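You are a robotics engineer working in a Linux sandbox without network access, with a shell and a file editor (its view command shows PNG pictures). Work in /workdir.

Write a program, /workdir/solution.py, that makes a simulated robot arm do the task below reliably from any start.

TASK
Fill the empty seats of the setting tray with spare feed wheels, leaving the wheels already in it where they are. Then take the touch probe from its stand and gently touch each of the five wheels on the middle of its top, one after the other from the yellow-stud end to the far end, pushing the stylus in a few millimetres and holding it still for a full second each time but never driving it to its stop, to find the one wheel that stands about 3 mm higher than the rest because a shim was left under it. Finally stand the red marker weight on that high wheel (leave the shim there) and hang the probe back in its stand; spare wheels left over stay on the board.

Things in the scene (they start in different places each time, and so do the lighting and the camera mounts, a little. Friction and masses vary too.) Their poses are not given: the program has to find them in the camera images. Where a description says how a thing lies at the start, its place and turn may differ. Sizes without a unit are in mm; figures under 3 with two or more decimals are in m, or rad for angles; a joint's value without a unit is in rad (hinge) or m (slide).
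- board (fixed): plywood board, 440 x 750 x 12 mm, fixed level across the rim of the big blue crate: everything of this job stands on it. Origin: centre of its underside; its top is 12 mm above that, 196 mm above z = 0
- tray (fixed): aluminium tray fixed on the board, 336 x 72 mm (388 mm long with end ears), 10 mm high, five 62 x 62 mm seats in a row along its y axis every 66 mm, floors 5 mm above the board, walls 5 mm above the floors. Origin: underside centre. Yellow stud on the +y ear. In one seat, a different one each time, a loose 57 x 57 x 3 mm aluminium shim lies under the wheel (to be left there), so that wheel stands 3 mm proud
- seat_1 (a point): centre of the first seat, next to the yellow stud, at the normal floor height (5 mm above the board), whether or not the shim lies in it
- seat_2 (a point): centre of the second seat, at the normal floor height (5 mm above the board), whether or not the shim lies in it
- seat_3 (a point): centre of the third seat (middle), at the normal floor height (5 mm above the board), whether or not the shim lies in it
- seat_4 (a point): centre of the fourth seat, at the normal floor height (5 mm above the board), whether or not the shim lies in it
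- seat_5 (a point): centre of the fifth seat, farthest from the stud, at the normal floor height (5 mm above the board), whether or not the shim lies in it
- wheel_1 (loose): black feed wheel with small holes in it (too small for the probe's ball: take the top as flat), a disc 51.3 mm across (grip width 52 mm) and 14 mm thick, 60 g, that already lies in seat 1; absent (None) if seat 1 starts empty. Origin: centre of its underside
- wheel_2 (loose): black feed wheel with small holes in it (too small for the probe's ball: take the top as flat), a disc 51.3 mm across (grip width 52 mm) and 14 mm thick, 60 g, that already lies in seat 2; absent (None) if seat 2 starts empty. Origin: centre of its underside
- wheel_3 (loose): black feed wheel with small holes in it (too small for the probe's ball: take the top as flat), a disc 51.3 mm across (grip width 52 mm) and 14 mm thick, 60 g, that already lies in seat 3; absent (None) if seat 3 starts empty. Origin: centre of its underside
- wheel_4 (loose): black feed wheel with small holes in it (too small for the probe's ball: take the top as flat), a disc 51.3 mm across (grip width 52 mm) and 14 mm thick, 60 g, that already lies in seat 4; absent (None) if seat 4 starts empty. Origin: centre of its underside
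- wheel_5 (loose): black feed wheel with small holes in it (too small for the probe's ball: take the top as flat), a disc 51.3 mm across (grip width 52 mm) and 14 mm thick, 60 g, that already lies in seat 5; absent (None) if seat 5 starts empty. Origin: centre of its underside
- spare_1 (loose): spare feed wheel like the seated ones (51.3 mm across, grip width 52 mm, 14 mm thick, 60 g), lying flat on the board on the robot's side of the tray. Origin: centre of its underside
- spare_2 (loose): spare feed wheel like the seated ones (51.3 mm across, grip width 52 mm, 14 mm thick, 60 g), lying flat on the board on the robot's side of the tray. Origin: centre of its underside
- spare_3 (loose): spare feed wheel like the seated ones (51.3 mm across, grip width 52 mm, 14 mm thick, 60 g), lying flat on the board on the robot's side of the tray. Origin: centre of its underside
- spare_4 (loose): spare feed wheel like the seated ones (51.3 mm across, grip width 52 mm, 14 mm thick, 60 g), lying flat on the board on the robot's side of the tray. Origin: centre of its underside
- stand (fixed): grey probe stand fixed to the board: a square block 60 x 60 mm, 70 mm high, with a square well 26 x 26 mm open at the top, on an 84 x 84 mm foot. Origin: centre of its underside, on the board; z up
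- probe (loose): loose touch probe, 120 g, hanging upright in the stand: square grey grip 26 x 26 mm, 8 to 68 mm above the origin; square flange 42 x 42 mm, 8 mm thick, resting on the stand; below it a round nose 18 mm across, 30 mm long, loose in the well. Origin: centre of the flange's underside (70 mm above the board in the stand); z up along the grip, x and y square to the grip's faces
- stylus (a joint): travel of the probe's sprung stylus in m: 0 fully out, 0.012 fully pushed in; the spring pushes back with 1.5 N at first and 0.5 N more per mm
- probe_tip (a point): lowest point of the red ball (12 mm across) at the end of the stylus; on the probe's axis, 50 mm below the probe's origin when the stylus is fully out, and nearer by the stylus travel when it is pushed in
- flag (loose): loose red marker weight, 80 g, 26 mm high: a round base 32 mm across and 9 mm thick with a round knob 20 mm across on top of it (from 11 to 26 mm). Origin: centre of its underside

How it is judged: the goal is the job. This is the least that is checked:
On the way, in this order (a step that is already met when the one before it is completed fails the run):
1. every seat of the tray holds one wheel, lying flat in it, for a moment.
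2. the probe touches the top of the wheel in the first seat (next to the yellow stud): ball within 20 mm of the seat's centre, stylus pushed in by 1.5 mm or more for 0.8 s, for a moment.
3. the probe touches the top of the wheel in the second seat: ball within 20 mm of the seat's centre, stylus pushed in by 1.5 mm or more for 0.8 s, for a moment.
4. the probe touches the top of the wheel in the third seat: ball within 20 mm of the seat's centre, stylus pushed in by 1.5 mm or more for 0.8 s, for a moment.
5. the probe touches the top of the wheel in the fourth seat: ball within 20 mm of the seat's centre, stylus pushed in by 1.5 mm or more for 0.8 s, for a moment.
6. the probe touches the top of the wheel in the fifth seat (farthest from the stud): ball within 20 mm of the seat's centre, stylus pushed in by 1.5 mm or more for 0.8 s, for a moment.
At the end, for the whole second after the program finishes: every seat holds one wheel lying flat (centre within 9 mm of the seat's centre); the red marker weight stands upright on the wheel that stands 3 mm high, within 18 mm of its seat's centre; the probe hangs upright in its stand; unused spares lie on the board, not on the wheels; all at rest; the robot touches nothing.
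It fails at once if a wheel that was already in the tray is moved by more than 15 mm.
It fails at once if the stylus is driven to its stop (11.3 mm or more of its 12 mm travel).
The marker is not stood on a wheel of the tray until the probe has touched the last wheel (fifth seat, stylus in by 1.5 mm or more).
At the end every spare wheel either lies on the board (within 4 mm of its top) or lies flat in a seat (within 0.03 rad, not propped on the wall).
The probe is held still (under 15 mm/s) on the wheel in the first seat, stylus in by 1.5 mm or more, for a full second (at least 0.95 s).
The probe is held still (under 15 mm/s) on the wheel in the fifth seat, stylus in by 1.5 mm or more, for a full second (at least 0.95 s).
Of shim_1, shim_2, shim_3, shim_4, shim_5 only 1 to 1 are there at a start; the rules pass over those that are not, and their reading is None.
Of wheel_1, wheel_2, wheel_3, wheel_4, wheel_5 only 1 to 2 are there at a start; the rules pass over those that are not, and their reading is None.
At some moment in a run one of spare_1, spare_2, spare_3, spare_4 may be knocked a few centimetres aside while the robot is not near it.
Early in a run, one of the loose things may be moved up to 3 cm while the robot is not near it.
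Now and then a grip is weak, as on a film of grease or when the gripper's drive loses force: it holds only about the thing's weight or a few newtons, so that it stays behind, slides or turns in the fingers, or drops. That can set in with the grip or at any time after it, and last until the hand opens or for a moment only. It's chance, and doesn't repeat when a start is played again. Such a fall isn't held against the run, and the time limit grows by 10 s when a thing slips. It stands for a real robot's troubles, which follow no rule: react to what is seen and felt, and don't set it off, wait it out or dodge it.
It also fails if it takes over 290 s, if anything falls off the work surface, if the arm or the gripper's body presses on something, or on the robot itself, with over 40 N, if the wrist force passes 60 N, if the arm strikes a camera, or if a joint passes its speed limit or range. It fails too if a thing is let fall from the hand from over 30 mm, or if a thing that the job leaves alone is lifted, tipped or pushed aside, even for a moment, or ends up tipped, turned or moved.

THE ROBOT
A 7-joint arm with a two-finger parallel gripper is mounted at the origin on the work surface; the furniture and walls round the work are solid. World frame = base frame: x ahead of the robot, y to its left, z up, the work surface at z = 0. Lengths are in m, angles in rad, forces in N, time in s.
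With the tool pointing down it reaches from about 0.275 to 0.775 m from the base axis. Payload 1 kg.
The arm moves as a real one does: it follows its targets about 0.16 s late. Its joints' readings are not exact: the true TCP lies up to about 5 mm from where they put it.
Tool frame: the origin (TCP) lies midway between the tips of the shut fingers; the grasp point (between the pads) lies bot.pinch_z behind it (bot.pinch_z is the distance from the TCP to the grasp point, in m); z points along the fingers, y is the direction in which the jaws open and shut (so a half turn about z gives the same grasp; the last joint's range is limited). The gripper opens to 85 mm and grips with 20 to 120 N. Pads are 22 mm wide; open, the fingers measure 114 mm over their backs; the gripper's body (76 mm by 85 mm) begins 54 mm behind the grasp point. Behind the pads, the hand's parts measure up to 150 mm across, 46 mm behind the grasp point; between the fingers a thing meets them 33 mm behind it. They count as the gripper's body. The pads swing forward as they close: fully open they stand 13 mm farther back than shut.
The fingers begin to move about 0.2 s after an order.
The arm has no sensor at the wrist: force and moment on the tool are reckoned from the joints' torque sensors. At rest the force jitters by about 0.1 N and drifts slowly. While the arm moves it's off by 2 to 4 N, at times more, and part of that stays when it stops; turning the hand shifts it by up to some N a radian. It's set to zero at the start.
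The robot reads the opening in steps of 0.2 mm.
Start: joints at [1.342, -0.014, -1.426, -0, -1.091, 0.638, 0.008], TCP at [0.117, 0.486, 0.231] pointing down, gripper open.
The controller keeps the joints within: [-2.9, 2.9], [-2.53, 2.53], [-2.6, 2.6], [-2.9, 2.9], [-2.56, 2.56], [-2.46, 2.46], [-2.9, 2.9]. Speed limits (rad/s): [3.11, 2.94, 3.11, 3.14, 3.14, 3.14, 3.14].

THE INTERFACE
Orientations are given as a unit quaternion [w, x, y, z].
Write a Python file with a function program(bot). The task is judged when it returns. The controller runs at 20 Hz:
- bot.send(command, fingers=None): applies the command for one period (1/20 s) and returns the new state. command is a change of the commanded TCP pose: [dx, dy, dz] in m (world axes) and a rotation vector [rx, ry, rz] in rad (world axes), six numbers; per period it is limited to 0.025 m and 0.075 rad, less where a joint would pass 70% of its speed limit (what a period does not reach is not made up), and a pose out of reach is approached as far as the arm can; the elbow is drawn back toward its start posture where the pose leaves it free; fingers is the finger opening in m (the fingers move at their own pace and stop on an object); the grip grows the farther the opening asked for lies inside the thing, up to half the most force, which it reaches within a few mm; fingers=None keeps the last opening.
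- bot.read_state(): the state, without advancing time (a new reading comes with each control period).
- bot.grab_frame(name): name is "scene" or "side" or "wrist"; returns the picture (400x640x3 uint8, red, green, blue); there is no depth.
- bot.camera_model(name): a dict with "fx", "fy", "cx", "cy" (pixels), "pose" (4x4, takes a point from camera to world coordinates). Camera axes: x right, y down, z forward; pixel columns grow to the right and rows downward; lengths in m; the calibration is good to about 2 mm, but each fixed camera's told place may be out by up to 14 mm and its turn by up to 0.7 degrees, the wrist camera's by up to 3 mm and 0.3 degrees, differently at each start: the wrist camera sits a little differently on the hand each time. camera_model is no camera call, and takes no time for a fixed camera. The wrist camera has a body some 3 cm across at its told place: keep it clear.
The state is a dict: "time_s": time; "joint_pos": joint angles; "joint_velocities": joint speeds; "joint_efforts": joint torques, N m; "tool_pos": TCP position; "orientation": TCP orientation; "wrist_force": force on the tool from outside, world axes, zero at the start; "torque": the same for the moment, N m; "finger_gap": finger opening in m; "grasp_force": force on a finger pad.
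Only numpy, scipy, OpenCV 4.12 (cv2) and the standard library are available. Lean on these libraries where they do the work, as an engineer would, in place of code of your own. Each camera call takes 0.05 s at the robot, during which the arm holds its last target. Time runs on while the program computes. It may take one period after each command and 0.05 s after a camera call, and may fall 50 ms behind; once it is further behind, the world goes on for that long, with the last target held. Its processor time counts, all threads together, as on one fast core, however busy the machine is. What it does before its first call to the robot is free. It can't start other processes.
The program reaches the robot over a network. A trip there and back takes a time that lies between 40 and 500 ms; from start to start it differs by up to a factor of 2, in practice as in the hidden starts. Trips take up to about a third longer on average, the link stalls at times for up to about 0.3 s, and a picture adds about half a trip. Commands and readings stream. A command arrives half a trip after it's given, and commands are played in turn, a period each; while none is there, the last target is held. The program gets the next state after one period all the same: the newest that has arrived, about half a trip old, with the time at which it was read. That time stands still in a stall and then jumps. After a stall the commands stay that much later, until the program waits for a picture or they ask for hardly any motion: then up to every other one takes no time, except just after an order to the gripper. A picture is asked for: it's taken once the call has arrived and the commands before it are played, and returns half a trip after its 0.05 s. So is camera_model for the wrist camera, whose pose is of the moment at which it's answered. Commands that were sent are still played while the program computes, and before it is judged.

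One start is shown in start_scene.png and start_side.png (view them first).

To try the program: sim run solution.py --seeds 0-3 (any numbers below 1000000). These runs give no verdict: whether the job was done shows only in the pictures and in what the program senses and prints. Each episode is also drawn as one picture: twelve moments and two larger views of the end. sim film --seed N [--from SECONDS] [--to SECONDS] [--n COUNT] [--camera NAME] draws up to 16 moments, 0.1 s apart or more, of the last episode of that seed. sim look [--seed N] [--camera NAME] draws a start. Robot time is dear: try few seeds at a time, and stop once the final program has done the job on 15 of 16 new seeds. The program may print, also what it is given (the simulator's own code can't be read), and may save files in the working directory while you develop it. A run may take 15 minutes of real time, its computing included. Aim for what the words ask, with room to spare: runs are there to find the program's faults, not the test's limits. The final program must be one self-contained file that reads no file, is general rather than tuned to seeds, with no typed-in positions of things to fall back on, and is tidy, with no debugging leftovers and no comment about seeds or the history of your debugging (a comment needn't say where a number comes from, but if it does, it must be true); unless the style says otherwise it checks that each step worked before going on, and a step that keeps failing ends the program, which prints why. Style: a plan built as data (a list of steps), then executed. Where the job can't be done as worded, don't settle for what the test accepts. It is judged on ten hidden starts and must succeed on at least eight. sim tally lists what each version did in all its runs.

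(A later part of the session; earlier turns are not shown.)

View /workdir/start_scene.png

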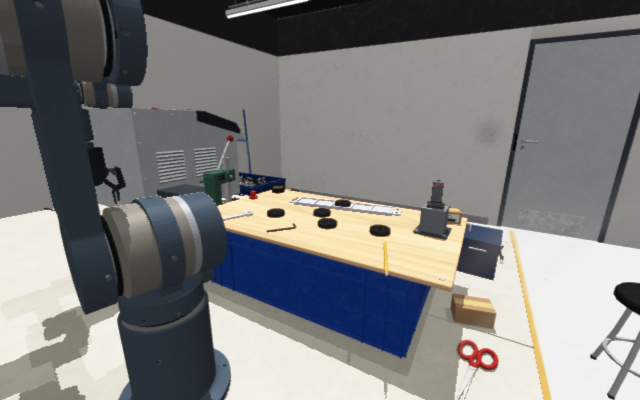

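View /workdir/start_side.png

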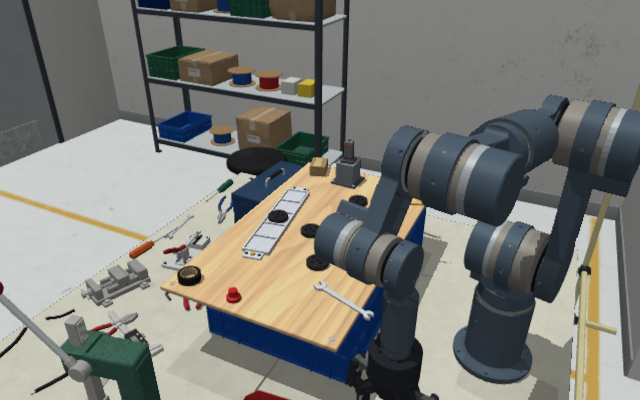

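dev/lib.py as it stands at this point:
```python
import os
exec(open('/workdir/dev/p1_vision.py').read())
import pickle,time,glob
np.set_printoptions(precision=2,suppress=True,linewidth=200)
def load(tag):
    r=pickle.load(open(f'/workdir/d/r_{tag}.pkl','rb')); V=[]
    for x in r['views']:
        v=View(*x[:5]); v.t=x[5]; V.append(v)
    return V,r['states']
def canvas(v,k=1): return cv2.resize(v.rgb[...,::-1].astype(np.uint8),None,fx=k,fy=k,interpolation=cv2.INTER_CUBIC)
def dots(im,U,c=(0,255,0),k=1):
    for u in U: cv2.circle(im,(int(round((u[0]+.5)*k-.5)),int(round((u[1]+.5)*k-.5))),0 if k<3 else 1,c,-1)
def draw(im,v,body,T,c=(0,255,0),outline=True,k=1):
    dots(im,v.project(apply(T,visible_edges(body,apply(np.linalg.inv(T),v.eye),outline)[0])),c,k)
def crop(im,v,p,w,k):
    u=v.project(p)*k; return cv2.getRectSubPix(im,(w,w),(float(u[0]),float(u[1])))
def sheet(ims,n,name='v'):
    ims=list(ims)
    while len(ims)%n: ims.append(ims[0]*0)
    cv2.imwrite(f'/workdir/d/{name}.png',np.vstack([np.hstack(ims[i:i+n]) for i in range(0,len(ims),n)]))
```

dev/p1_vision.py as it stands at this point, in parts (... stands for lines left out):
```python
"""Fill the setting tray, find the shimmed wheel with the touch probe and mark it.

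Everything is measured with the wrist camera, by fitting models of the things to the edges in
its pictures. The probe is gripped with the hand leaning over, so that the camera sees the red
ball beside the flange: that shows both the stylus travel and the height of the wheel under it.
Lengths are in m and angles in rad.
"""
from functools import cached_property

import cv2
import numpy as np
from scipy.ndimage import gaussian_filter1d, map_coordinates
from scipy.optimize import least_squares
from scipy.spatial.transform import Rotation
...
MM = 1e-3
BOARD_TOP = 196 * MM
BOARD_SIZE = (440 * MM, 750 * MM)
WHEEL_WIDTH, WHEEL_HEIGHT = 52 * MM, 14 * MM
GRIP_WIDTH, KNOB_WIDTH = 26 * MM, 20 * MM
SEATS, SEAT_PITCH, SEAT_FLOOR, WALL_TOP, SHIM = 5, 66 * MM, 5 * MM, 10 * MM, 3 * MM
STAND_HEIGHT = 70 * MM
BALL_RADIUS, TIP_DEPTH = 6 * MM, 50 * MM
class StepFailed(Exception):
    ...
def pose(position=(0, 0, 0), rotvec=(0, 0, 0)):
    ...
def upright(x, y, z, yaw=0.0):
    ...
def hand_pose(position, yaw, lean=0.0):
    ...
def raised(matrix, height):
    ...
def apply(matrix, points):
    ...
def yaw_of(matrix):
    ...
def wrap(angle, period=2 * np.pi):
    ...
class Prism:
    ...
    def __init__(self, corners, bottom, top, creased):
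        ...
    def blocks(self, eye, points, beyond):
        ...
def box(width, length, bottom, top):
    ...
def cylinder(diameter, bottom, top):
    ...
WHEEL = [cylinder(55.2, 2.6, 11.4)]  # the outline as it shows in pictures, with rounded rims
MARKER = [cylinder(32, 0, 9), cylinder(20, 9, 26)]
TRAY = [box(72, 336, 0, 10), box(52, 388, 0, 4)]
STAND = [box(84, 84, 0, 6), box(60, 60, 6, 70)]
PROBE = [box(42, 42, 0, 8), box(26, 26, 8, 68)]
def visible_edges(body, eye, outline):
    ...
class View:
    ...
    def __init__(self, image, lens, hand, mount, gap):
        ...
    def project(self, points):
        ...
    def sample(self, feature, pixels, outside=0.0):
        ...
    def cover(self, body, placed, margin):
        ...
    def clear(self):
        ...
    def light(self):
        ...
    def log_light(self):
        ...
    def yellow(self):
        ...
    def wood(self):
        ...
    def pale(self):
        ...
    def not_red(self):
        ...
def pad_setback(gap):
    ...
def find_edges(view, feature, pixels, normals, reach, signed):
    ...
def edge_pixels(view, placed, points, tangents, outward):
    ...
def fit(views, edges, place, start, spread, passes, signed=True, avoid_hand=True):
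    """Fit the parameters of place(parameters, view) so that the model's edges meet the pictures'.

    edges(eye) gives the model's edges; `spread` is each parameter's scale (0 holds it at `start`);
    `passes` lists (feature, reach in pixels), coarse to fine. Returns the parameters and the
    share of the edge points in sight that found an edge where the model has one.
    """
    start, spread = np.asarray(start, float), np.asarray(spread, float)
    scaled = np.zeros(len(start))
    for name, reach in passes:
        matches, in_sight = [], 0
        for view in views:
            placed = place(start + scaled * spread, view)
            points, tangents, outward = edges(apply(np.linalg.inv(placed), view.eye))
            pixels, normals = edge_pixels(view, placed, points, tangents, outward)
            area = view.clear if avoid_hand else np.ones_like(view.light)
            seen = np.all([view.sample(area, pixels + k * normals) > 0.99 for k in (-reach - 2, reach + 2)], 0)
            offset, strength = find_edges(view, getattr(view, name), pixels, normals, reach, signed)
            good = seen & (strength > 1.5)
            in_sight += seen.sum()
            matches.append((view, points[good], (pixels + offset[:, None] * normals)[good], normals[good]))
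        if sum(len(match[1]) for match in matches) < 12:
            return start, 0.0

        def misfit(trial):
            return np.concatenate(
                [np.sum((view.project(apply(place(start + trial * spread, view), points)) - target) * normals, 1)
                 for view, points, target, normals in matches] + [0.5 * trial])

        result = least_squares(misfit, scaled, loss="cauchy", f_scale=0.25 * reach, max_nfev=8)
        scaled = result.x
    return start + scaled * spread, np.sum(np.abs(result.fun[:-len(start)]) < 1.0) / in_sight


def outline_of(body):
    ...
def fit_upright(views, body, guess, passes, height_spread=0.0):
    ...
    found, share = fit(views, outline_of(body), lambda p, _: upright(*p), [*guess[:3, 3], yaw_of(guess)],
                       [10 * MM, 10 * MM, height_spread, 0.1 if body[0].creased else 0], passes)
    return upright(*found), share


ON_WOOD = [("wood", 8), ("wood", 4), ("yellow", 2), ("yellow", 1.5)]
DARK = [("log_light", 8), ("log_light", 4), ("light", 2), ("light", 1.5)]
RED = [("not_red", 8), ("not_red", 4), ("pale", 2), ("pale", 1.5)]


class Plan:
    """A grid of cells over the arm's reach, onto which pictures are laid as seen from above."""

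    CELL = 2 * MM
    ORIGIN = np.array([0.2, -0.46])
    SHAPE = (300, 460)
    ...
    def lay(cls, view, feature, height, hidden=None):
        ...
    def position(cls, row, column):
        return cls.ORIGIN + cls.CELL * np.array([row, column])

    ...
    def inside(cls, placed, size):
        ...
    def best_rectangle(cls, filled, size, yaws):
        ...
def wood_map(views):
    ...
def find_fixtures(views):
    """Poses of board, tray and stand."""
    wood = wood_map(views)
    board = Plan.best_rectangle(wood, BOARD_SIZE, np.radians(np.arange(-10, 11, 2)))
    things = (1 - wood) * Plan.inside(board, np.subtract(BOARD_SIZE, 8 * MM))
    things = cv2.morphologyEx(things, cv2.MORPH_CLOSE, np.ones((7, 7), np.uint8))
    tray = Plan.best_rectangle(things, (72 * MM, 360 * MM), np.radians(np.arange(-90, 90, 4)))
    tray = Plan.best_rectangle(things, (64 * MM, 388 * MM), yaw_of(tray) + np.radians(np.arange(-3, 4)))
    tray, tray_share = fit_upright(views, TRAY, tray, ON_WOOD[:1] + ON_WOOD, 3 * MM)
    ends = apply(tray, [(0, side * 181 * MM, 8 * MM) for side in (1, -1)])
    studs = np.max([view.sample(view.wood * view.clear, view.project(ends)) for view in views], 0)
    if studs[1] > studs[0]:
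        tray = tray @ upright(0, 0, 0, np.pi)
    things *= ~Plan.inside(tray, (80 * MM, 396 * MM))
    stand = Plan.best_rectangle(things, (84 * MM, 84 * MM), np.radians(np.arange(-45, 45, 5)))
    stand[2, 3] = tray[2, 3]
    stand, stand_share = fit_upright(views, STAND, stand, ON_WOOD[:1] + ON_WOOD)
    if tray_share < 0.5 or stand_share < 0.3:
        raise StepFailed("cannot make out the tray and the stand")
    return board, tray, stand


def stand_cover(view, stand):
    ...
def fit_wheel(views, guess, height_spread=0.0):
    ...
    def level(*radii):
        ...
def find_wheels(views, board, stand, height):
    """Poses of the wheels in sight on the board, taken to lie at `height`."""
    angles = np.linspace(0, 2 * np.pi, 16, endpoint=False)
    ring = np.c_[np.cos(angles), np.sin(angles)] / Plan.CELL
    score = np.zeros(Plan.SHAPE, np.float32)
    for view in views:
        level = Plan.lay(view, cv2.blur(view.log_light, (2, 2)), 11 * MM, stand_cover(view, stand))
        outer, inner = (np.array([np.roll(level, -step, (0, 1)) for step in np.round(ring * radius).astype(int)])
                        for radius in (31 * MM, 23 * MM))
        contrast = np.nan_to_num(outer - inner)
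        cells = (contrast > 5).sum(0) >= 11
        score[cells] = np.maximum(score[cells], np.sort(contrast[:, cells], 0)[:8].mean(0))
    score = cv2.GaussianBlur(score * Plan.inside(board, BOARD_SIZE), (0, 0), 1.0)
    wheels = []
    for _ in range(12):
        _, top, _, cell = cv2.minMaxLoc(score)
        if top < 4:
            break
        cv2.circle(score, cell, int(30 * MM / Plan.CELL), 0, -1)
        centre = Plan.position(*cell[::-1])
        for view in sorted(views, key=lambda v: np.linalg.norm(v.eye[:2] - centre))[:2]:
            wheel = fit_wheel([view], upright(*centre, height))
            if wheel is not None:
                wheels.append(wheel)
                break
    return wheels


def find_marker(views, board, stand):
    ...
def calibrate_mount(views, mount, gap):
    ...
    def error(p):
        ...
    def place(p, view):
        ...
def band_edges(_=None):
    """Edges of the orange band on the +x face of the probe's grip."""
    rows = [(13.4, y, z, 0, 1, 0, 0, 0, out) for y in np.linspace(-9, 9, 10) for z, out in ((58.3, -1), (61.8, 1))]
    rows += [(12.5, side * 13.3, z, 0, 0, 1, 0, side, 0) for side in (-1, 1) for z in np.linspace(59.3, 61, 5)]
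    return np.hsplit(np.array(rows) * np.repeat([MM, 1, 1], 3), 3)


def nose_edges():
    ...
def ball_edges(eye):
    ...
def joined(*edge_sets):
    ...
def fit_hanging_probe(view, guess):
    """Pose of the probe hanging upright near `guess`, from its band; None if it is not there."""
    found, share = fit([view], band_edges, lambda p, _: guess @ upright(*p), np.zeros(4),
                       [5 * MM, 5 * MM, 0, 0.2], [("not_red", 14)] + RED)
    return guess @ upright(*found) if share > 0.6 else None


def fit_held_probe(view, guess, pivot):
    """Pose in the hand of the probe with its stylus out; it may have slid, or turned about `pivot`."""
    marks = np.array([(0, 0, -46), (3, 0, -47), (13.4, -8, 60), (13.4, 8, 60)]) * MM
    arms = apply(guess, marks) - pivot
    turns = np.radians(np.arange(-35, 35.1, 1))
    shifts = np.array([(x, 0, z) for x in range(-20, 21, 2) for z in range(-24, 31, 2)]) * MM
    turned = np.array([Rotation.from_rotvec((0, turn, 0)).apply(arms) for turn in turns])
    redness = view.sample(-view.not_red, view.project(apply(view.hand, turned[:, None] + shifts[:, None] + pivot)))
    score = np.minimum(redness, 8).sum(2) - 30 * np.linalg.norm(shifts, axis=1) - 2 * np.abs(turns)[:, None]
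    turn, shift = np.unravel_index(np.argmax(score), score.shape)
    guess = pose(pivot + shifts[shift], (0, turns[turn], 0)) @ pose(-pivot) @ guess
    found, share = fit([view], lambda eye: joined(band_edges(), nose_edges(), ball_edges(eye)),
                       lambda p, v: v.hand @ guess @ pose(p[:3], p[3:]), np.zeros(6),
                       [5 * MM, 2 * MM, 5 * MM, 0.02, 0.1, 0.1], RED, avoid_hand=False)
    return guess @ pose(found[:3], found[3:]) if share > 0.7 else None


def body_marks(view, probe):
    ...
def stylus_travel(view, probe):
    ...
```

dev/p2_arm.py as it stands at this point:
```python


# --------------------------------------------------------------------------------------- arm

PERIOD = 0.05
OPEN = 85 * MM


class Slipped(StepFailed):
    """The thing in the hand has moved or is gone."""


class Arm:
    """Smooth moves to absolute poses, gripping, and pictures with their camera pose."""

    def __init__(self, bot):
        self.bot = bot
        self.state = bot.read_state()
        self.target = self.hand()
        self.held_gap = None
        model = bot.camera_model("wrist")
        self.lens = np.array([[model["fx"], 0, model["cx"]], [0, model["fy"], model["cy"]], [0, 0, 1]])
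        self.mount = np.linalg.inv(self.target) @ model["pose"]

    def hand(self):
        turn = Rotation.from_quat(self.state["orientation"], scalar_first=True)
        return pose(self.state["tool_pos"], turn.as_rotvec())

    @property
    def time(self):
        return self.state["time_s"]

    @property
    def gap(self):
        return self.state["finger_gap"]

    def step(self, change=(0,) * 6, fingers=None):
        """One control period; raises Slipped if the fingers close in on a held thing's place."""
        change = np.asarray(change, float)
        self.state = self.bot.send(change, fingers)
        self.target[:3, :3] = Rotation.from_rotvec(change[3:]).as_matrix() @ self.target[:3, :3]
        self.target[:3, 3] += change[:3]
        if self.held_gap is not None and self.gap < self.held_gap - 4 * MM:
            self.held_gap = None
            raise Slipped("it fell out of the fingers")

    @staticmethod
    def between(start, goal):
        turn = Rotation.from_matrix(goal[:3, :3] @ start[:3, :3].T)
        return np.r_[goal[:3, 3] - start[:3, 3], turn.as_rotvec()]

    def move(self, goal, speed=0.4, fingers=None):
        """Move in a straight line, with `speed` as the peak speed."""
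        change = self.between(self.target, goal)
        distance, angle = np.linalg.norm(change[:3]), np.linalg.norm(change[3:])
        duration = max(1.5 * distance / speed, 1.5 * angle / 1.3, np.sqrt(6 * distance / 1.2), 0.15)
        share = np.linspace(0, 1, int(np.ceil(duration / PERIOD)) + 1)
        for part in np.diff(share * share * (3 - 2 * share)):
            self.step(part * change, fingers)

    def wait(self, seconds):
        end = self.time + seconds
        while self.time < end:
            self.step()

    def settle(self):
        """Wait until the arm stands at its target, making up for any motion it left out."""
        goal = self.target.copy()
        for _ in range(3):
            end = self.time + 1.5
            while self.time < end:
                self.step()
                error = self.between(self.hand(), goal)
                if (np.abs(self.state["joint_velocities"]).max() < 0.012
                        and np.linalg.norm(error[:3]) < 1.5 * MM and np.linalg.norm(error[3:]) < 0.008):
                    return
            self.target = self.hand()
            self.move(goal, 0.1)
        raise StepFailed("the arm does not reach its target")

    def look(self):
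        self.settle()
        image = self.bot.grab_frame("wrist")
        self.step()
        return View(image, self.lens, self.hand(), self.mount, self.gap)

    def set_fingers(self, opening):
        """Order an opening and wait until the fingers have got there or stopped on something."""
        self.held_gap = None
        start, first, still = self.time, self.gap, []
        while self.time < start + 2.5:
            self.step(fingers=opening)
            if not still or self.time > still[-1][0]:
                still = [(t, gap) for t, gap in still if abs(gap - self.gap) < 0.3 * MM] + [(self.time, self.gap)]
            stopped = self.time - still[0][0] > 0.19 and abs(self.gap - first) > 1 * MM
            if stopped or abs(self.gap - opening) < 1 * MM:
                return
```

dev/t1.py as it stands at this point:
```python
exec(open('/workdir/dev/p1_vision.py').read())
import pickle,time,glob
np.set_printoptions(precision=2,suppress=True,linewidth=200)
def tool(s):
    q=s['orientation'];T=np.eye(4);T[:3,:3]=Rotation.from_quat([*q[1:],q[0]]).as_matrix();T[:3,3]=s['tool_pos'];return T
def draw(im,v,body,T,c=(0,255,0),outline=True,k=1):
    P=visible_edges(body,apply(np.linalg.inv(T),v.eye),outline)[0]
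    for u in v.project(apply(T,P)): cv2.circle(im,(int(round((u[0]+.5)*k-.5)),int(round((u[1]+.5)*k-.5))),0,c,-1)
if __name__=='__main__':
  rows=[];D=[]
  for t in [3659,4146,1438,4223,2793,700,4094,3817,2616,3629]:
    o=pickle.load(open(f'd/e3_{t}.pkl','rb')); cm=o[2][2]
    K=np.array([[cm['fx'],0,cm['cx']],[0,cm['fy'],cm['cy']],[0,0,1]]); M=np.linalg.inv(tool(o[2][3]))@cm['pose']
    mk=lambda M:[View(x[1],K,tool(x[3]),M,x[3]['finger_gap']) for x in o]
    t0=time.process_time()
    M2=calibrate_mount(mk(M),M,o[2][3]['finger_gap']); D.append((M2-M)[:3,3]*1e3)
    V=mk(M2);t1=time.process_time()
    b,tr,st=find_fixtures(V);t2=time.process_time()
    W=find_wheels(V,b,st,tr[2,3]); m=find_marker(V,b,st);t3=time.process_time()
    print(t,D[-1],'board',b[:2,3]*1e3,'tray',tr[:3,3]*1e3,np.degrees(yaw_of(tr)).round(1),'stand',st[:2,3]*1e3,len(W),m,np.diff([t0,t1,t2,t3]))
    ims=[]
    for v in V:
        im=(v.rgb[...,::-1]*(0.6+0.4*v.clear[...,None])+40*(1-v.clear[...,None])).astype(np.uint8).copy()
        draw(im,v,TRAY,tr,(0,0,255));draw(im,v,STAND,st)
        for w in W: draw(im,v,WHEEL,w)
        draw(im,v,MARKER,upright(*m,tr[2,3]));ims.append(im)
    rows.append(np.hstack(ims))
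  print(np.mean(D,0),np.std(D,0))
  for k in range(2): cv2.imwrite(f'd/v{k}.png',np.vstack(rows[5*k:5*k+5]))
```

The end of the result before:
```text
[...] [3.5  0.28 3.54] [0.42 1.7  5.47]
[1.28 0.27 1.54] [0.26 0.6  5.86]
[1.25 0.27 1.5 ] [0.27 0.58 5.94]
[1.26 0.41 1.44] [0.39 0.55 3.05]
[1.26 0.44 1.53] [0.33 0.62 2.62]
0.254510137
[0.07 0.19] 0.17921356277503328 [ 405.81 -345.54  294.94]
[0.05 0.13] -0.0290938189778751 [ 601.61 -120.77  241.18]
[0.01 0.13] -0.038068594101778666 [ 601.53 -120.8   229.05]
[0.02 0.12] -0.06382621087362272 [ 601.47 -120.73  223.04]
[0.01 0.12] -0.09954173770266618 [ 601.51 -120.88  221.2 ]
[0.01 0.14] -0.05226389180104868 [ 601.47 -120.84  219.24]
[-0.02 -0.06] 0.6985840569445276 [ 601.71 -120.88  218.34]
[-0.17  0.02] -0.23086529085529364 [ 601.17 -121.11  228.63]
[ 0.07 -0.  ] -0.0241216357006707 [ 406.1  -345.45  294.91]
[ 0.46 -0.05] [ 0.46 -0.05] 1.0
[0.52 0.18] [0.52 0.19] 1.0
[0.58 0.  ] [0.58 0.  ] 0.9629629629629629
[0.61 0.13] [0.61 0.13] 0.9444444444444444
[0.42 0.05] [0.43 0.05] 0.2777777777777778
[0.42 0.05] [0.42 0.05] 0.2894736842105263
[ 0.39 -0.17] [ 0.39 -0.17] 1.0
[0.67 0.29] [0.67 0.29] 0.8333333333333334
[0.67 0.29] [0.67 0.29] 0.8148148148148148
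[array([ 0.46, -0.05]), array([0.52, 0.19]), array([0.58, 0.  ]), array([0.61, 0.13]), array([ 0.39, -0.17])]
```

```bash
cd /workdir; python3 - <<'E'
s=open('dev/p1_vision.py').read()
s=s.replace('''    for _ in range(12):
        _, top, _, cell = cv2.minMaxLoc(score)
        if top < 4:
            break
        cv2.circle(score, cell, int(30 * MM / Plan.CELL), 0, -1)
''','''    for _ in range(16):
        _, top, _, cell = cv2.minMaxLoc(score)
        if top < 3:
            break
        cv2.circle(score, cell, int(8 * MM / Plan.CELL), 0, -1)
''').replace('''                wheels.append(wheel)
                break''','''                wheels.append(wheel)
                score[Plan.inside(wheel, (50 * MM, 50 * MM))] = 0
                break''')
s=s.replace("max_nfev=8","max_nfev=20, ftol=1e-4, x_scale=\"jac\"")
s=s.replace("[5 * MM, 2 * MM, 5 * MM, 0.02, 0.1, 0.1], RED,","[5 * MM, 2 * MM, 5 * MM, 0.02, 0.1, 0.1], BAND,")
s=s.replace('''("pale", 2), ("pale", 1.5)]
''','''("pale", 2), ("pale", 1.5)]
BAND = [("not_red", 8), ("pale", 4), ("pale", 4), ("pale", 2)]
''')
open('dev/p1_vision.py','w').write(s)
E
python3 dev/t1.py | cut -c1-150
python3 - <<'E'
exec(open('dev/lib.py').read())
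V,S=load(3659)
g=upright(0.4061,-0.3479,0.2667,np.radians(76))
H=np.linalg.inv(V[10].hand)@g
ims=[]
for D in (pose(),pose((0.002,0,0.006),(0,.1,0)),pose((-0.004,0,-0.01),(0,-.2,0))):
  for i in (11,12,13,18):
    h=fit_held_probe(V[i],H@D,np.array([0,0,-.0187])); d=np.linalg.inv(H)@h
    print(d[:3,3]*1e3,np.degrees(Rotation.from_matrix(d[:3,:3]).as_rotvec()))
    v=V[i];im=canvas(v,4);dots(im,v.project(apply(v.hand@h,band_edges()[0])),k=4);ims.append(crop(im,v,apply(v.hand@h,(.013,0,.06)),480,4)[140:340])
sheet(ims,4)
E
```

View /workdir/d/v.png

```text
3659 [ 1.24 -1.08  0.27] board [494. -38.] tray [ 601.9  -125.37  196.79] -13.9 stand [ 406.   -347.65] 5 [0.54 0.21] [0.05 0.32 0.31]
4146 [ 0.78  1.82 -0.16] board [494. -40.] tray [599.34  53.13 196.57] 12.8 stand [ 493.45 -322.4 ] 5 [0.39 0.29] [0.04 0.23 0.25]
1438 [ 1.77 -0.82 -0.9 ] board [494. -40.] tray [617.01 -52.56 197.79] -11.7 stand [560.29 196.42] 5 [ 0.57 -0.38] [0.03 0.27 0.33]
4223 [-0.6  -0.32  0.74] board [492. -40.] tray [600.21   4.78 196.06] 2.3 stand [ 398.5  -352.09] 6 [0.54 0.25] [0.03 0.24 0.38]
2793 [-0.95 -0.22 -2.95] board [492. -40.] tray [579.96   2.83 197.31] -12.1 stand [ 459.04 -331.93] 6 [0.44 0.24] [0.03 0.22 0.27]
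700 [-2.56 -1.09 -1.79] board [490. -40.] tray [646.4    9.68 197.01] -6.1 stand [ 428.94 -349.88] 6 [0.58 0.27] [0.03 0.21 0.23]
4094 [-0.28 -1.16  1.58] board [492. -40.] tray [639.49 -83.44 196.82] -3.6 stand [ 539.79 -343.12] 5 [0.48 0.29] [0.03 0.21 0.2 ]
3817 [-0.34  0.6   0.2 ] board [492. -40.] tray [618.19 -19.87 197.46] -7.8 stand [531.92 224.66] 6 [ 0.43 -0.33] [0.03 0.21 0.22]
2616 [0.28 0.64 0.13] board [492. -40.] tray [611.06 -93.8  194.76] 8.2 stand [489.05 266.09] 5 [ 0.51 -0.35] [0.03 0.21 0.21]
3629 [-0.33 -1.52  0.14] board [492. -40.] tray [624.95 -97.1  196.71] 7.9 stand [ 415.68 -345.56] 5 [0.5  0.28] [0.03 0.22 0.25]
[-0.1  -0.32 -0.27] [1.16 1.   1.23]
[1.19 0.26 1.55] [0.27 0.64 5.86]
[1.28 0.27 1.53] [0.26 0.6  5.91]
[1.26 0.27 1.51] [0.26 0.58 5.87]
[1.25 0.41 1.42] [0.39 0.54 3.05]
[5.66 0.33 5.59] [0.52 2.82 4.56]
[1.3  0.27 1.55] [0.26 0.62 5.92]
[1.28 0.27 1.53] [0.26 0.59 5.88]
[1.27 0.41 1.44] [0.39 0.55 3.05]
[1.19 0.26 1.55] [0.27 0.63 5.85]
[1.28 0.27 1.53] [0.26 0.6  5.89]
[1.25 0.27 1.51] [0.26 0.58 5.86]
[1.24 0.41 1.42] [0.39 0.54 3.05]
```

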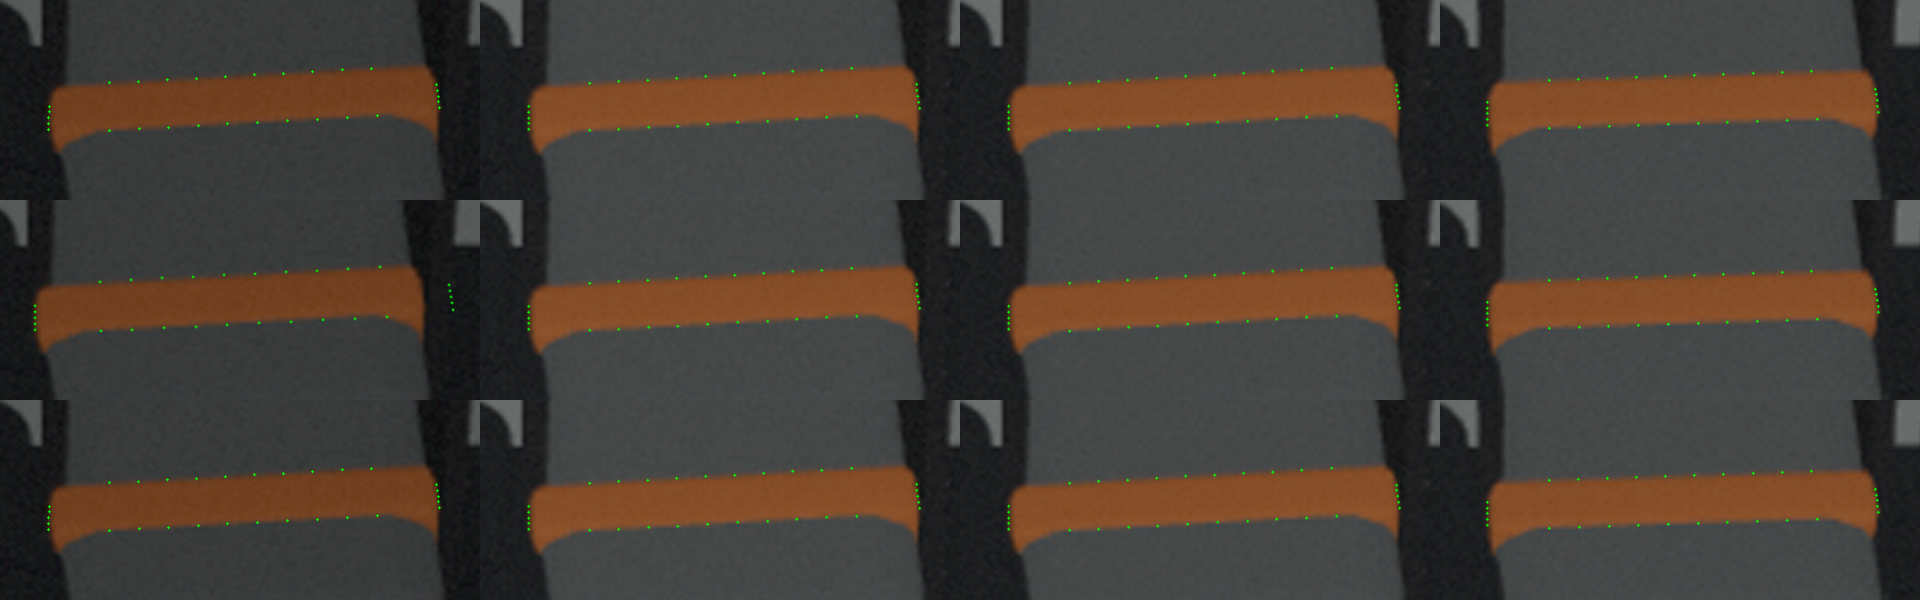

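```bash
cd /workdir; python3 - <<'E'
s=open('dev/p1_vision.py').read()
s=s.replace('BAND = [("not_red", 8), ("pale", 4), ("pale", 4), ("pale", 2)]','BAND = [("not_red", 14), ("not_red", 8), ("pale", 4), ("pale", 2)]')
s=s.replace("side * 13.3, z","side * 13.5, z").replace('[("not_red", 14)] + RED)','BAND)').replace("if share > 0.7 else None","if share > 0.85 else None")
s=s.replace('''    return board, tray, stand
''','''    things *= ~Plan.inside(stand, (96 * MM, 96 * MM))
    return board, tray, stand, Plan.position(*np.nonzero(things > 0.8))
''').replace('"""Poses of board, tray and stand."""','"""Poses of board, tray and stand, and the places (x, y) where something else covers the board."""')
s=s.replace("np.array([row, column])","np.stack([row, column], -1)")
open('dev/p1_vision.py','w').write(s)
s=open('dev/p2_arm.py').read()
s=s.replace('''    def move(self, goal, speed=0.4, fingers=None):
        """Move in a straight line, with `speed` as the peak speed."""
''','''    def move(self, goal, speed=0.4, fingers=None, force_limit=25):
        """Move in a straight line with `speed` as the peak speed; back off if something resists."""
        start, force = self.target.copy(), self.state["wrist_force"]
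''').replace('''            self.step(part * change, fingers)
''','''            self.step(part * change, fingers)
            if force_limit and np.linalg.norm(self.state["wrist_force"] - force) > force_limit:
                back = self.hand()
                back[:3, 3] += (start[:3, 3] - back[:3, 3]) * min(1, 10 * MM / max(distance, 1 * MM))
                self.move(back, force_limit=None)
                raise StepFailed("the hand met something in its way")
''')
open('dev/p2_arm.py','w').write(s)
E
sed -i 's/b,tr,st=find_fixtures(V)/b,tr,st,_=find_fixtures(V)/' dev/t1.py
cat > dev/p3_job.py <<'E'


# --------------------------------------------------------------------------------- clearance

def hand_clearance(hand, opening, points):
    """Least distance from the points to the fingers, links, body and camera of the hand."""
    if len(points) == 0:
        return np.inf
    half, tip = opening / 2 / MM, -pad_setback(opening) / MM
    parts = np.array([((-11, 0, -25), (11, half + 9, tip)), ((-14, 0, -65), (14, half + 15, tip - 18)),
                      ((-20, 0, -105), (20, 75, -60)), ((-45, 0, -300), (45, 45, -72)),
                      ((0, 0, -200), (90, 28, -122))]) * MM
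    local = apply(np.linalg.inv(hand), points)
    local[:, 1] = np.abs(local[:, 1])
    beyond = np.maximum(parts[:, None, 0] - local, local - parts[:, None, 1])
    return (np.linalg.norm(np.maximum(beyond, 0), axis=2) + np.minimum(beyond.max(2), 0)).min()


def surface(body, placed):
    return apply(placed, np.vstack([prism.points[::2] for prism in body]))


# --------------------------------------------------------------------------------------- job

SURVEY_POSES = [hand_pose((0.45, y, 0.54), 0, np.radians(-15.5)) for y in (0.26, -0.02, -0.3)]
HOVER = 55 * MM           # TCP over the board when looking at a thing from near by
CARRY = 36 * MM           # finger tips or a carried thing's underside over the board
SQUEEZE = 12 * MM         # how far inside a thing the fingers are sent
PROBE_LEAN = np.radians(30)
PROBE_GRIP = 46 * MM      # grasp point above the probe's origin
PRESS = 4 * MM            # stylus travel aimed for
MAX_YAW = np.radians(125)


class Job:
    """What is known of the scene, and the steps of the job."""

    def __init__(self, bot):
        self.arm = Arm(bot)
        self.pivot = np.array([0, 0, -bot.pinch_z])
        self.calibrated = False
        self.board = self.tray = self.stand = self.marker = None
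        self.wheels, self.clutter = [], None
        self.lost_at = None       # where a wheel last slipped from the hand
        self.probe = None         # the probe's pose in the hand while it is held
        self.centres = [None] * SEATS
        self.heights = [None] * SEATS
        self.high_seat = None

    # ---- the scene

    @property
    def level(self):
        """Height of the board's top as the arm reads it."""
        return self.tray[2, 3]

    def seat(self, index):
        return self.tray @ pose((0, (SEATS // 2 - index) * SEAT_PITCH, SEAT_FLOOR))

    def off_seat(self, wheel, index):
        return np.abs(apply(np.linalg.inv(self.seat(index)), wheel[:3, 3])[:2]).max()

    def on_tray(self, wheel):
        return np.all(np.abs(apply(np.linalg.inv(self.tray), wheel[:3, 3])[:2]) < (59 * MM, 210 * MM))

    def seated_wheel(self, view, index):
        """The wheel lying within the walls of a seat, or None."""
        wheel = fit_wheel([view], self.seat(index))
        return wheel if wheel is not None and self.off_seat(wheel, index) < 6 * MM else None

    def stand_points(self):
        return np.vstack([surface(STAND, self.stand), surface(PROBE, raised(self.stand, STAND_HEIGHT))])

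    def survey(self):
        """Find the things on the board from high above, then measure the tray from nearer by."""
        arm = self.arm
        self.rise(0.2, OPEN)
        views = []
        for viewpoint in SURVEY_POSES:
            arm.move(viewpoint)
            views.append(arm.look())
        if not self.calibrated:
            arm.mount = calibrate_mount(views, arm.mount, arm.gap)
            views = [View(view.rgb, view.lens, view.hand, arm.mount, view.gap) for view in views]
            self.board, self.tray, self.stand, self.clutter = find_fixtures(views)
        self.wheels = find_wheels(views, self.board, self.stand, self.level)
        self.marker = find_marker(views, self.board, self.stand)
        if self.marker is None:
            raise StepFailed("cannot find the red marker")
        if not self.calibrated:
            for centre in [self.marker] + [wheel[:2, 3] for wheel in self.wheels]:
                self.clutter = self.clutter[np.linalg.norm(self.clutter - centre, axis=1) > 36 * MM]
        self.measure_tray()
        self.calibrated = True

    def measure_tray(self):
        """Look at the whole tray, to fix its pose and see which seats are filled."""
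        self.travel(hand_pose(apply(self.tray, (-20 * MM, 0, 0.17)), wrap(yaw_of(self.tray), np.pi)))
        view = self.arm.look()
        tray, share = fit_upright([view], TRAY, self.tray, ON_WOOD, 3 * MM)
        if share < 0.5 or np.linalg.norm(tray[:3, 3] - self.tray[:3, 3]) > 12 * MM:
            raise StepFailed("cannot make out the tray from near by")
        self.tray = tray
        self.centres = [self.seated_wheel(view, index) for index in range(SEATS)]
        seated = [wheel[:2, 3] for wheel in self.centres if wheel is not None]
        self.wheels = [wheel for wheel in self.wheels
                       if all(np.linalg.norm(wheel[:2, 3] - centre) > 15 * MM for centre in seated)]
        print("DBG tray", tray[:3, 3] * 1e3, share, [None if w is None else round(self.off_seat(w, i) * 1e3, 1) for i, w in enumerate(self.centres)], len(self.wheels))

    def update_wheels(self, view):
        """Replace what was known of the loose wheels by what this view shows of them."""
        def in_sight(wheel):
            return view.sample(view.clear, view.project(surface(WHEEL, wheel))).mean() > 0.95

        seen = [wheel for wheel in find_wheels([view], self.board, self.stand, self.level)
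                if all(other is None or np.linalg.norm((wheel - other)[:2, 3]) > 15 * MM for other in self.centres)]
        self.wheels = seen + [wheel for wheel in self.wheels if not in_sight(wheel)
                              and all(np.linalg.norm((wheel - other)[:2, 3]) > 35 * MM for other in seen)]
        return seen

    # ---- getting about

    def rise(self, height, fingers=None):
        """Go straight up until the TCP is at least `height` over the board."""
        self.arm.move(raised(self.arm.target, max(0, BOARD_TOP + height - self.arm.target[2, 3])), fingers=fingers)

    def travel(self, goal, speed=0.4, fingers=None):
        """Go to `goal` as low over the board as the things on it and the probe in its stand allow."""
        start, obstacles = self.arm.target.copy(), self.stand_points()
        change = Arm.between(start, goal)
        for height in self.level + np.arange(CARRY, 0.2, 25 * MM):
            first, last = (raised(end, max(0, height - end[2, 3])) for end in (start, goal))
            path = (pose(first[:3, 3] + share * (last - first)[:3, 3], share * change[3:]) @ pose(-start[:3, 3]) @ start
                    for share in np.linspace(0, 1, 25))
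            room = min(hand_clearance(end, OPEN, obstacles) for end in (first, last)) - 2 * MM
            needed = np.clip(room, 6 * MM, 20 * MM)
            if all(hand_clearance(hand, OPEN, obstacles) > needed for hand in path):
                break
        for waypoint in (first, last, goal):
            if not np.allclose(waypoint, self.arm.target, atol=0.2 * MM):
                self.arm.move(waypoint, speed, fingers)

    def choose_yaw(self, position, opening, yaws, wish, loose=()):
        """The yaw nearest `wish` among those that leave the hand room at `position` and above it."""
        tall = self.stand_points()
        low = [np.c_[self.clutter, np.full(len(self.clutter), self.level + 12 * MM)], *loose]
        low = np.vstack(low)
        low = low[np.linalg.norm(low[:, :2] - position[:2], axis=1) < 0.1]

        def room(yaw):
            hand = hand_pose(position, yaw)
            return min(hand_clearance(hand, opening, low),
                       *(hand_clearance(raised(hand, up), opening, tall) - 4 * MM for up in (0, HOVER)))

        best = max(yaws, key=lambda yaw: min(room(yaw), 10 * MM) - 1 * MM * abs(yaw - wish))
        print("DBG yaw", np.degrees(best).round(), round(room(best) * 1e3, 1))
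        return best

    def grip_yaw(self, position, opening, wish):
        """Yaw for gripping a round thing at `position` without touching its neighbours."""
        things = [(WHEEL, wheel) for wheel in self.wheels + self.centres if wheel is not None]
        things += [(MARKER, upright(*self.marker, self.level))]
        loose = [surface(body, placed) for body, placed in things
                 if np.linalg.norm(placed[:2, 3] - position[:2]) > 20 * MM]
        loose.append(surface(TRAY, self.tray) - (0, 0, 4 * MM))
        return self.choose_yaw(position, opening, np.linspace(-MAX_YAW, MAX_YAW, 26), wish, loose)

    def seat_yaw(self, index, wish):
        """Yaw at a seat, with the jaws across the tray where the stand leaves room for that."""
        across = wrap(yaw_of(self.tray), np.pi) + np.array([-1, 1]) * np.pi / 2
        yaws = [yaw for yaw in (across[:, None] + np.radians([-30, -15, 0, 15, 30])).ravel() if abs(yaw) < MAX_YAW]
        position = self.seat(index)[:3, 3] + (0, 0, 4 * MM)
        return self.choose_yaw(position, 72 * MM, yaws, across[np.argmin(np.abs(across - wish))])

    def grasp(self, width):
        """Close on a thing of the given width and check that it is firmly held."""
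        arm = self.arm
        arm.settle()
        arm.set_fingers(width - SQUEEZE)
        print("DBG grasp", round(arm.time, 1), round(arm.gap * 1e3, 1), round(arm.state["grasp_force"], 1), (arm.hand() - arm.target)[:3, 3] * 1e3, arm.state["wrist_force"])
        if abs(arm.gap - width) > 5 * MM:
            raise StepFailed(f"the fingers closed to {arm.gap / MM:.0f} mm on a thing of {width / MM:.0f} mm")
        arm.held_gap = arm.gap

    # ---- the wheels

    def fill_seat(self, index):
        """Bring a wheel into a seat, unless it has one."""
        if self.centres[index] is not None:
            return
        arm, seat = self.arm, self.seat(index)
        place_yaw = self.seat_yaw(index, yaw_of(arm.target))
        in_hand = self.pick_wheel(seat[:2, 3], place_yaw)
        release = hand_pose(seat[:3, 3] + (0, 0, SHIM + in_hand), place_yaw)
        above = raised(release, CARRY - SEAT_FLOOR - SHIM)
        towards_robot = -np.sign(self.tray[0, 0]) * self.tray[:3, 0]
        try:
            arm.move(raised(arm.target, CARRY), 0.15)
            self.travel(pose(60 * MM * towards_robot) @ above, 0.3)
            self.travel(above, 0.2)
            arm.move(raised(release, 7 * MM), 0.1)
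            arm.move(release, 0.025)
            arm.settle()
        except StepFailed:
            self.lost_at = arm.hand()[:2, 3]
            raise
        print("DBG release", round(arm.time, 1), (arm.hand() - arm.target)[:3, 3] * 1e3, arm.state["wrist_force"], round(arm.state["grasp_force"], 1))
        arm.set_fingers(WHEEL_WIDTH + 12 * MM)
        arm.move(raised(release, HOVER), 0.2)
        self.centres[index] = self.seated_wheel(arm.look(), index)
        if self.centres[index] is None:
            raise StepFailed("the wheel does not lie within the seat's walls")
        print("DBG seated", apply(np.linalg.inv(seat), self.centres[index][:3, 3]) * 1e3)
        self.lost_at = None

    def pick_wheel(self, seat, wish):
        """Grip the best wheel for a seat; returns the TCP's height over the wheel's underside."""
        arm, opening = self.arm, WHEEL_WIDTH + 18 * MM
        if not self.wheels:
            raise StepFailed("no spare wheel in sight")
        near = seat if self.lost_at is None else self.lost_at
        wheel = min(self.wheels, key=lambda w: (not self.on_tray(w), np.linalg.norm(w[:2, 3] - near)))
        for _ in range(3):
            yaw = wish if self.on_tray(wheel) else self.grip_yaw(wheel[:3, 3], opening, wish)
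            self.travel(hand_pose((*wheel[:2, 3], self.level + HOVER), yaw), fingers=OPEN)
            view = arm.look()
            seen = self.update_wheels(view)
            if not seen:
                raise StepFailed("the wheel is no longer there")
            expected = wheel
            wheel = min(seen, key=lambda w: np.linalg.norm((w - expected)[:2, 3]))
            if np.linalg.norm((wheel - expected)[:2, 3]) < 12 * MM:
                break
        else:
            raise StepFailed("the wheel does not stay where it was seen")
        underside, tips = self.level, self.level + 4.5 * MM
        measured = fit_wheel([view], wheel, 10 * MM)
        print("DBG wheel", (wheel - expected)[:3, 3] * 1e3, None if measured is None else (measured[2, 3] - self.level) * 1e3)
        if self.on_tray(wheel):
            wheel = wheel if measured is None else measured
            underside = max(wheel[2, 3], self.level + SEAT_FLOOR)
            tips = max(underside + 4.5 * MM, self.level + WALL_TOP + 1.5 * MM)
        else:
            yaw = self.grip_yaw(wheel[:3, 3], opening, yaw)
        grip = hand_pose((*wheel[:2, 3], tips - pad_setback(WHEEL_WIDTH)), yaw)
        arm.move(raised(grip, 28 * MM), 0.2, opening)
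        arm.move(grip, 0.06)
        self.wheels = [w for w in self.wheels if np.linalg.norm((w - wheel)[:2, 3]) > 20 * MM]
        self.grasp(WHEEL_WIDTH)
        return grip[2, 3] - underside

    def check_tray(self):
        """See that all seats are filled and that no other wheel lies on the tray."""
        self.measure_tray()
        if any(wheel is None for wheel in self.centres):
            raise StepFailed("a seat has no wheel lying in it")

    def recover(self):
        """Lay down whatever the hand still holds, and look at the board afresh."""
        self.arm.set_fingers(min(self.arm.gap + 24 * MM, OPEN))
        self.survey()

    # ---- the probe

    def hand_at_probe(self, probe):
        return hand_pose(apply(probe, (0, 0, PROBE_GRIP)), yaw_of(probe), PROBE_LEAN) @ pose(-self.pivot)

    def side_yaw(self):
        """Yaw at which the hand leans from the stand towards the middle of the board."""
        return np.copysign(np.pi / 2, self.board[1, 3] - self.stand[1, 3])

    def take_probe(self):
        arm = self.arm
        self.travel(hand_pose(self.stand[:3, 3] + (-45 * MM, 0, 0.18), 0), fingers=OPEN)
        stand, share = fit_upright([arm.look()], STAND, self.stand, ON_WOOD, 3 * MM)
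        if share < 0.5:
            raise StepFailed("cannot make out the stand from near by")
        print("DBG stand", stand[:3, 3] * 1e3, self.stand[:3, 3] * 1e3, share, self.level * 1e3)
        facing = self.side_yaw() + wrap(yaw_of(stand) - self.side_yaw(), np.pi / 2)
        self.stand = upright(*stand[:2, 3], self.level, facing)
        probe = raised(self.stand, STAND_HEIGHT)
        for height in (50 * MM, 0):
            arm.move(raised(self.hand_at_probe(probe), height), 0.3 if height else 0.1)
            probe = fit_hanging_probe(arm.look(), probe)
            if probe is None:
                raise StepFailed("the probe is not hanging in its stand")
            print("DBG probe", apply(np.linalg.inv(self.stand), probe[:3, 3]) * 1e3, np.degrees(yaw_of(probe) - facing))
        arm.move(self.hand_at_probe(probe), 0.05)
        self.grasp(GRIP_WIDTH)
        self.probe = np.linalg.inv(arm.hand()) @ probe
        arm.move(raised(arm.target, TIP_DEPTH + 12 * MM), 0.08)
        self.measure_probe(arm.look())

    def measure_probe(self, view):
        probe = fit_held_probe(view, self.probe, self.pivot)
        if probe is None:
            raise Slipped("the probe is not in sight in the hand")
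        d = np.linalg.inv(self.probe) @ probe
        print("DBG held", round(self.arm.time, 1), d[:3, 3] * 1e3, np.degrees(Rotation.from_matrix(d[:3, :3]).as_rotvec()))
        self.probe = probe

    def hand_for_tip(self, tip, yaw):
        """Hand pose that holds the probe upright with its outstretched tip at `tip`."""
        return upright(*np.add(tip, (0, 0, TIP_DEPTH)), yaw) @ np.linalg.inv(self.probe)

    def touch(self, index):
        """Press the probe on a wheel for over a second, and read the height of its top."""
        arm, yaw, centre = self.arm, self.side_yaw(), self.centres[index][:2, 3]
        normal_top = self.level + SEAT_FLOOR + WHEEL_HEIGHT
        hover = self.hand_for_tip((*centre, normal_top + 12 * MM), yaw)
        arm.move(raised(hover, max(0, arm.target[2, 3] - hover[2, 3])), 0.3)
        arm.move(hover, 0.15)
        view = arm.look()
        if index == 0 or np.abs(body_marks(view, self.probe)).max() > 0.7:
            self.measure_probe(view)
        marks, out = body_marks(view, self.probe), stylus_travel(view, self.probe)
        if out is None or abs(out) > 1 * MM:
            raise StepFailed("the ball is not in sight")
        tip = normal_top + 1.5 * MM - PRESS
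        try:
            for _ in range(4):
                arm.move(self.hand_for_tip((*centre, tip), yaw), 0.025)
                travel, top = self.read_probe(marks, out)
                if abs(travel - PRESS) < 1.7 * MM:
                    break
                tip += np.clip(travel - PRESS, -3.5 * MM, 4 * MM)
            else:
                raise StepFailed("the stylus does not go in")
            arm.wait(1.1)
            travel, top = self.read_probe(marks, out)
            if travel < 2 * MM:
                raise StepFailed("the stylus did not stay in")
            self.heights[index] = top
            print(f"wheel {index + 1}: top {(top - self.level) / MM:.1f} mm over the board, stylus in {travel / MM:.1f} mm")
        finally:
            arm.move(raised(arm.target, hover[2, 3] - arm.target[2, 3]), 0.1)

    def read_probe(self, marks, out):
        """Stylus travel and the height of the ball's tip, given the readings with the stylus out."""
        view = self.arm.look()
        travel = stylus_travel(view, self.probe)
        print("DBG read", round(self.arm.time, 1), body_marks(view, self.probe) - marks, travel, self.arm.state["wrist_force"])
        if travel is None or np.abs(body_marks(view, self.probe) - marks).max() > 1.0:
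            raise Slipped("the probe moved in the fingers")
        return travel - out, apply(view.hand @ self.probe, (0, 0, travel - out - TIP_DEPTH))[2]

    def find_high_wheel(self):
        """Pick the wheel whose shim best explains the heights, allowing for a slight slope."""
        heights, along = np.array(self.heights) - self.level, np.linspace(-1, 1, SEATS)
        model = np.vstack([np.c_[np.ones(SEATS), along], (0, 0.3)])
        misfits = [np.sqrt(np.linalg.lstsq(model, np.r_[heights - SHIM * shim, 0])[1][0]) for shim in np.eye(SEATS)]
        best, second = np.argsort(misfits)[:2]
        print("DBG misfits", np.array(misfits) * 1e3)
        if misfits[second] - misfits[best] < 0.5 * MM:
            raise StepFailed("no one wheel stands out")
        self.high_seat = best
        print(f"wheel {best + 1} stands high")

    def hang_probe(self):
        arm = self.arm
        well = self.stand[:3, 3] + (0, 0, STAND_HEIGHT)

        def at(height):
            return self.hand_for_tip(well + (0, 0, height), yaw_of(self.stand))

        arm.move(raised(arm.target, max(0, at(14 * MM)[2, 3] - arm.target[2, 3])), 0.2)
        arm.move(at(14 * MM), 0.3)
        self.measure_probe(arm.look())
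        arm.move(at(6 * MM), 0.05)
        arm.move(at(-TIP_DEPTH + 1 * MM), 0.04, force_limit=12)
        arm.settle()
        print("DBG hang", arm.state["wrist_force"])
        arm.set_fingers(GRIP_WIDTH + 30 * MM)
        self.probe = None
        arm.move(raised(arm.target, 50 * MM), 0.15, OPEN)
        probe = fit_hanging_probe(arm.look(), raised(self.stand, STAND_HEIGHT))
        if probe is None or np.linalg.norm((probe - self.stand)[:2, 3]) > 7 * MM:
            raise StepFailed("the probe does not hang in its stand")
        print("DBG hung", apply(np.linalg.inv(self.stand), probe[:3, 3]) * 1e3)
        self.rise(0.19)

    # ---- the marker

    def look_at_marker(self, height):
        """The marker's pose as seen from here, taken to stand at `height`."""
        view = self.arm.look()
        centre = find_marker([view], self.board, self.stand)
        if centre is None:
            raise StepFailed("the marker is not in sight")
        marker, share = fit_upright([view], MARKER, upright(*centre, height), [("not_red", 14)] + RED)
        print("DBG marker", marker[:3, 3] * 1e3, share)
        if share < 0.6:
            raise StepFailed("the marker does not stand upright")
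        self.marker = marker[:2, 3]
        return view

    def place_marker(self):
        arm, opening, tips = self.arm, KNOB_WIDTH + 26 * MM, 12.5 * MM
        yaw = self.grip_yaw(np.r_[self.marker, self.level + tips], opening, 0)
        self.travel(hand_pose((*self.marker, self.level + HOVER + 15 * MM), yaw), fingers=OPEN)
        self.update_wheels(self.look_at_marker(self.level))
        position = np.r_[self.marker, self.level + tips]
        grip = hand_pose(position, self.grip_yaw(position, opening, yaw))
        arm.move(raised(grip, 28 * MM), 0.15, opening)
        arm.move(grip, 0.06)
        self.grasp(KNOB_WIDTH)
        arm.move(raised(grip, CARRY), 0.15)
        top = np.r_[self.centres[self.high_seat][:2, 3], self.heights[self.high_seat]]
        position = top + (0, 0, tips + 1 * MM)
        release = hand_pose(position, self.choose_yaw(position, opening, np.linspace(-MAX_YAW, MAX_YAW, 26), yaw_of(grip)))
        self.travel(raised(release, 14 * MM), 0.3)
        arm.move(release, 0.025)
        arm.settle()
        print("DBG release", round(arm.time, 1), arm.state["wrist_force"], round(arm.state["grasp_force"], 1))
        arm.set_fingers(opening)
        arm.move(raised(release, HOVER), 0.15, OPEN)
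        self.look_at_marker(top[2])
        if np.linalg.norm(self.marker - top[:2]) > 8 * MM:
            raise StepFailed("the marker is not on the middle of the high wheel")


def build_plan(job):
    """The job as a list of (name, action, what to do before trying again)."""
    plan = [("survey the board", job.survey, None)]
    plan += [(f"fill seat {i + 1}", partial(job.fill_seat, i), job.recover) for i in range(SEATS)]
    plan += [("check the tray", job.check_tray, None),
             ("take the probe", job.take_probe, None)]
    plan += [(f"touch wheel {i + 1}", partial(job.touch, i), None) for i in range(SEATS)]
    plan += [("find the high wheel", job.find_high_wheel, None),
             ("hang the probe back", job.hang_probe, None),
             ("mark the high wheel", job.place_marker, job.recover)]
    return plan


def program(bot):
    job = Job(bot)
    for name, action, recover in build_plan(job):
        for attempt in range(3):
            try:
                if attempt and recover:
                    recover()
                action()
                break
            except StepFailed as failure:
                print(f"{name}: {failure} (at {job.arm.time:.0f} s)")
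        else:
            print(f"stopping: could not {name}")
            return
    print(f"done at {job.arm.time:.0f} s")
E
sed -i 's/^from functools import cached_property/from functools import cached_property, partial/' dev/p1_vision.py
cat > dev/mk.sh <<'E'
cd /workdir; cat dev/p1_vision.py dev/p2_arm.py dev/p3_job.py $1 dev/rec.py > dev/run.py
cat dev/p1_vision.py dev/p2_arm.py dev/p3_job.py | grep -v -E 'DBG' > solution.py
E
sh dev/mk.sh; sim run dev/run.py --seeds 1-2
```

```text
seed 1: ran (48.12 s, 1.21 s of it while the program computed)
  peaks (forces smoothed over 0.04 s; joint_speed as a share of its limit): {'wrist_N': 35.15, 'joint_speed': 0.47}
  printed:
    tag 14146
    DBG tray [598.94  53.56 197.38] 0.896774193548387 [None, np.float64(2.5), None, None, None] 4
    DBG yaw -77.0 386.6
    DBG yaw -75.0 15.1
    fill seat 1: the wheel is no longer there (at 14 s)
    DBG tray [598.91  53.55 197.36] 0.9032258064516129 [None, np.float64(2.4), None, None, None] 4
    DBG yaw 103.0 410.6
    DBG yaw 105.0 15.5
    DBG wheel [-0.36 -0.55 -0.02] 0.8574899012821213
    DBG yaw 105.0 15.0
    DBG grasp 29.3 49.0 59.0 [0.59 1.03 1.04] [ 0.07  1.24 34.6 ]
    fill seat 1: the hand met something in its way (at 30 s)
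    DBG tray [598.9   53.53 197.37] 0.896774193548387 [None, np.float64(2.4), None, None, None] 4
    DBG yaw 103.0 410.6
    DBG yaw 105.0 15.3
    DBG wheel [-0.38 -0.51  0.  ] 0.7859148422807438
    DBG yaw 105.0 14.8
    DBG grasp 46.0 49.0 59.0 [0.58 1.   1.02] [-0.24  0.24 34.65]
    fill seat 1: the hand met something in its way (at 47 s)
    stopping: could not fill seat 1
seed 2: ran (51.83 s, 1.17 s of it while the program computed)
  peaks (forces smoothed over 0.04 s; joint_speed as a share of its limit): {'wrist_N': 37.87, 'joint_speed': 0.51}
  printed:
    tag 21438
    DBG tray [616.25 -51.54 197.45] 0.9193548387096774 [np.float64(2.4), None, None, None, None] 4
    DBG yaw -102.0 96.9
    DBG yaw -105.0 43.3
    DBG wheel [-0.97  1.63 -0.94] 0.7126605610176806
    DBG yaw -105.0 44.2
    DBG grasp 16.6 49.0 57.9 [0.93 0.37 1.03] [-6.   -0.34 37.27]
    fill seat 2: the hand met something in its way (at 17 s)
    DBG tray [616.29 -51.55 197.46] 0.9161290322580645 [np.float64(2.4), None, None, None, None] 4
    DBG yaw 78.0 85.7
    DBG yaw 75.0 42.9
    DBG wheel [-0.61  1.97  0.01] 0.6615837532102653
    DBG yaw 75.0 44.6
    DBG grasp 33.1 49.0 57.7 [0.89 0.37 1.04] [-5.26 -2.69 37.88]
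    fill seat 2: the hand met something in its way (at 34 s)
    DBG tray [616.28 -51.55 197.48] 0.9096774193548387 [np.float64(2.4), None, None, None, None] 4
    DBG yaw -102.0 96.9
    DBG yaw -105.0 43.2
    DBG wheel [-0.97  1.58  0.02] 0.6961581637816849
    DBG yaw -105.0 44.4
    DBG grasp 49.7 49.0 57.8 [0.91 0.37 1.04] [-6.97 -0.33 37.04]
    fill seat 2: the hand met something in its way (at 50 s)
    stopping: could not fill seat 2
seed 1 drawn, picture: /workdir/pics/film_19_1.png
seed 2 drawn, picture: /workdir/pics/film_19_2.png
2 run
```

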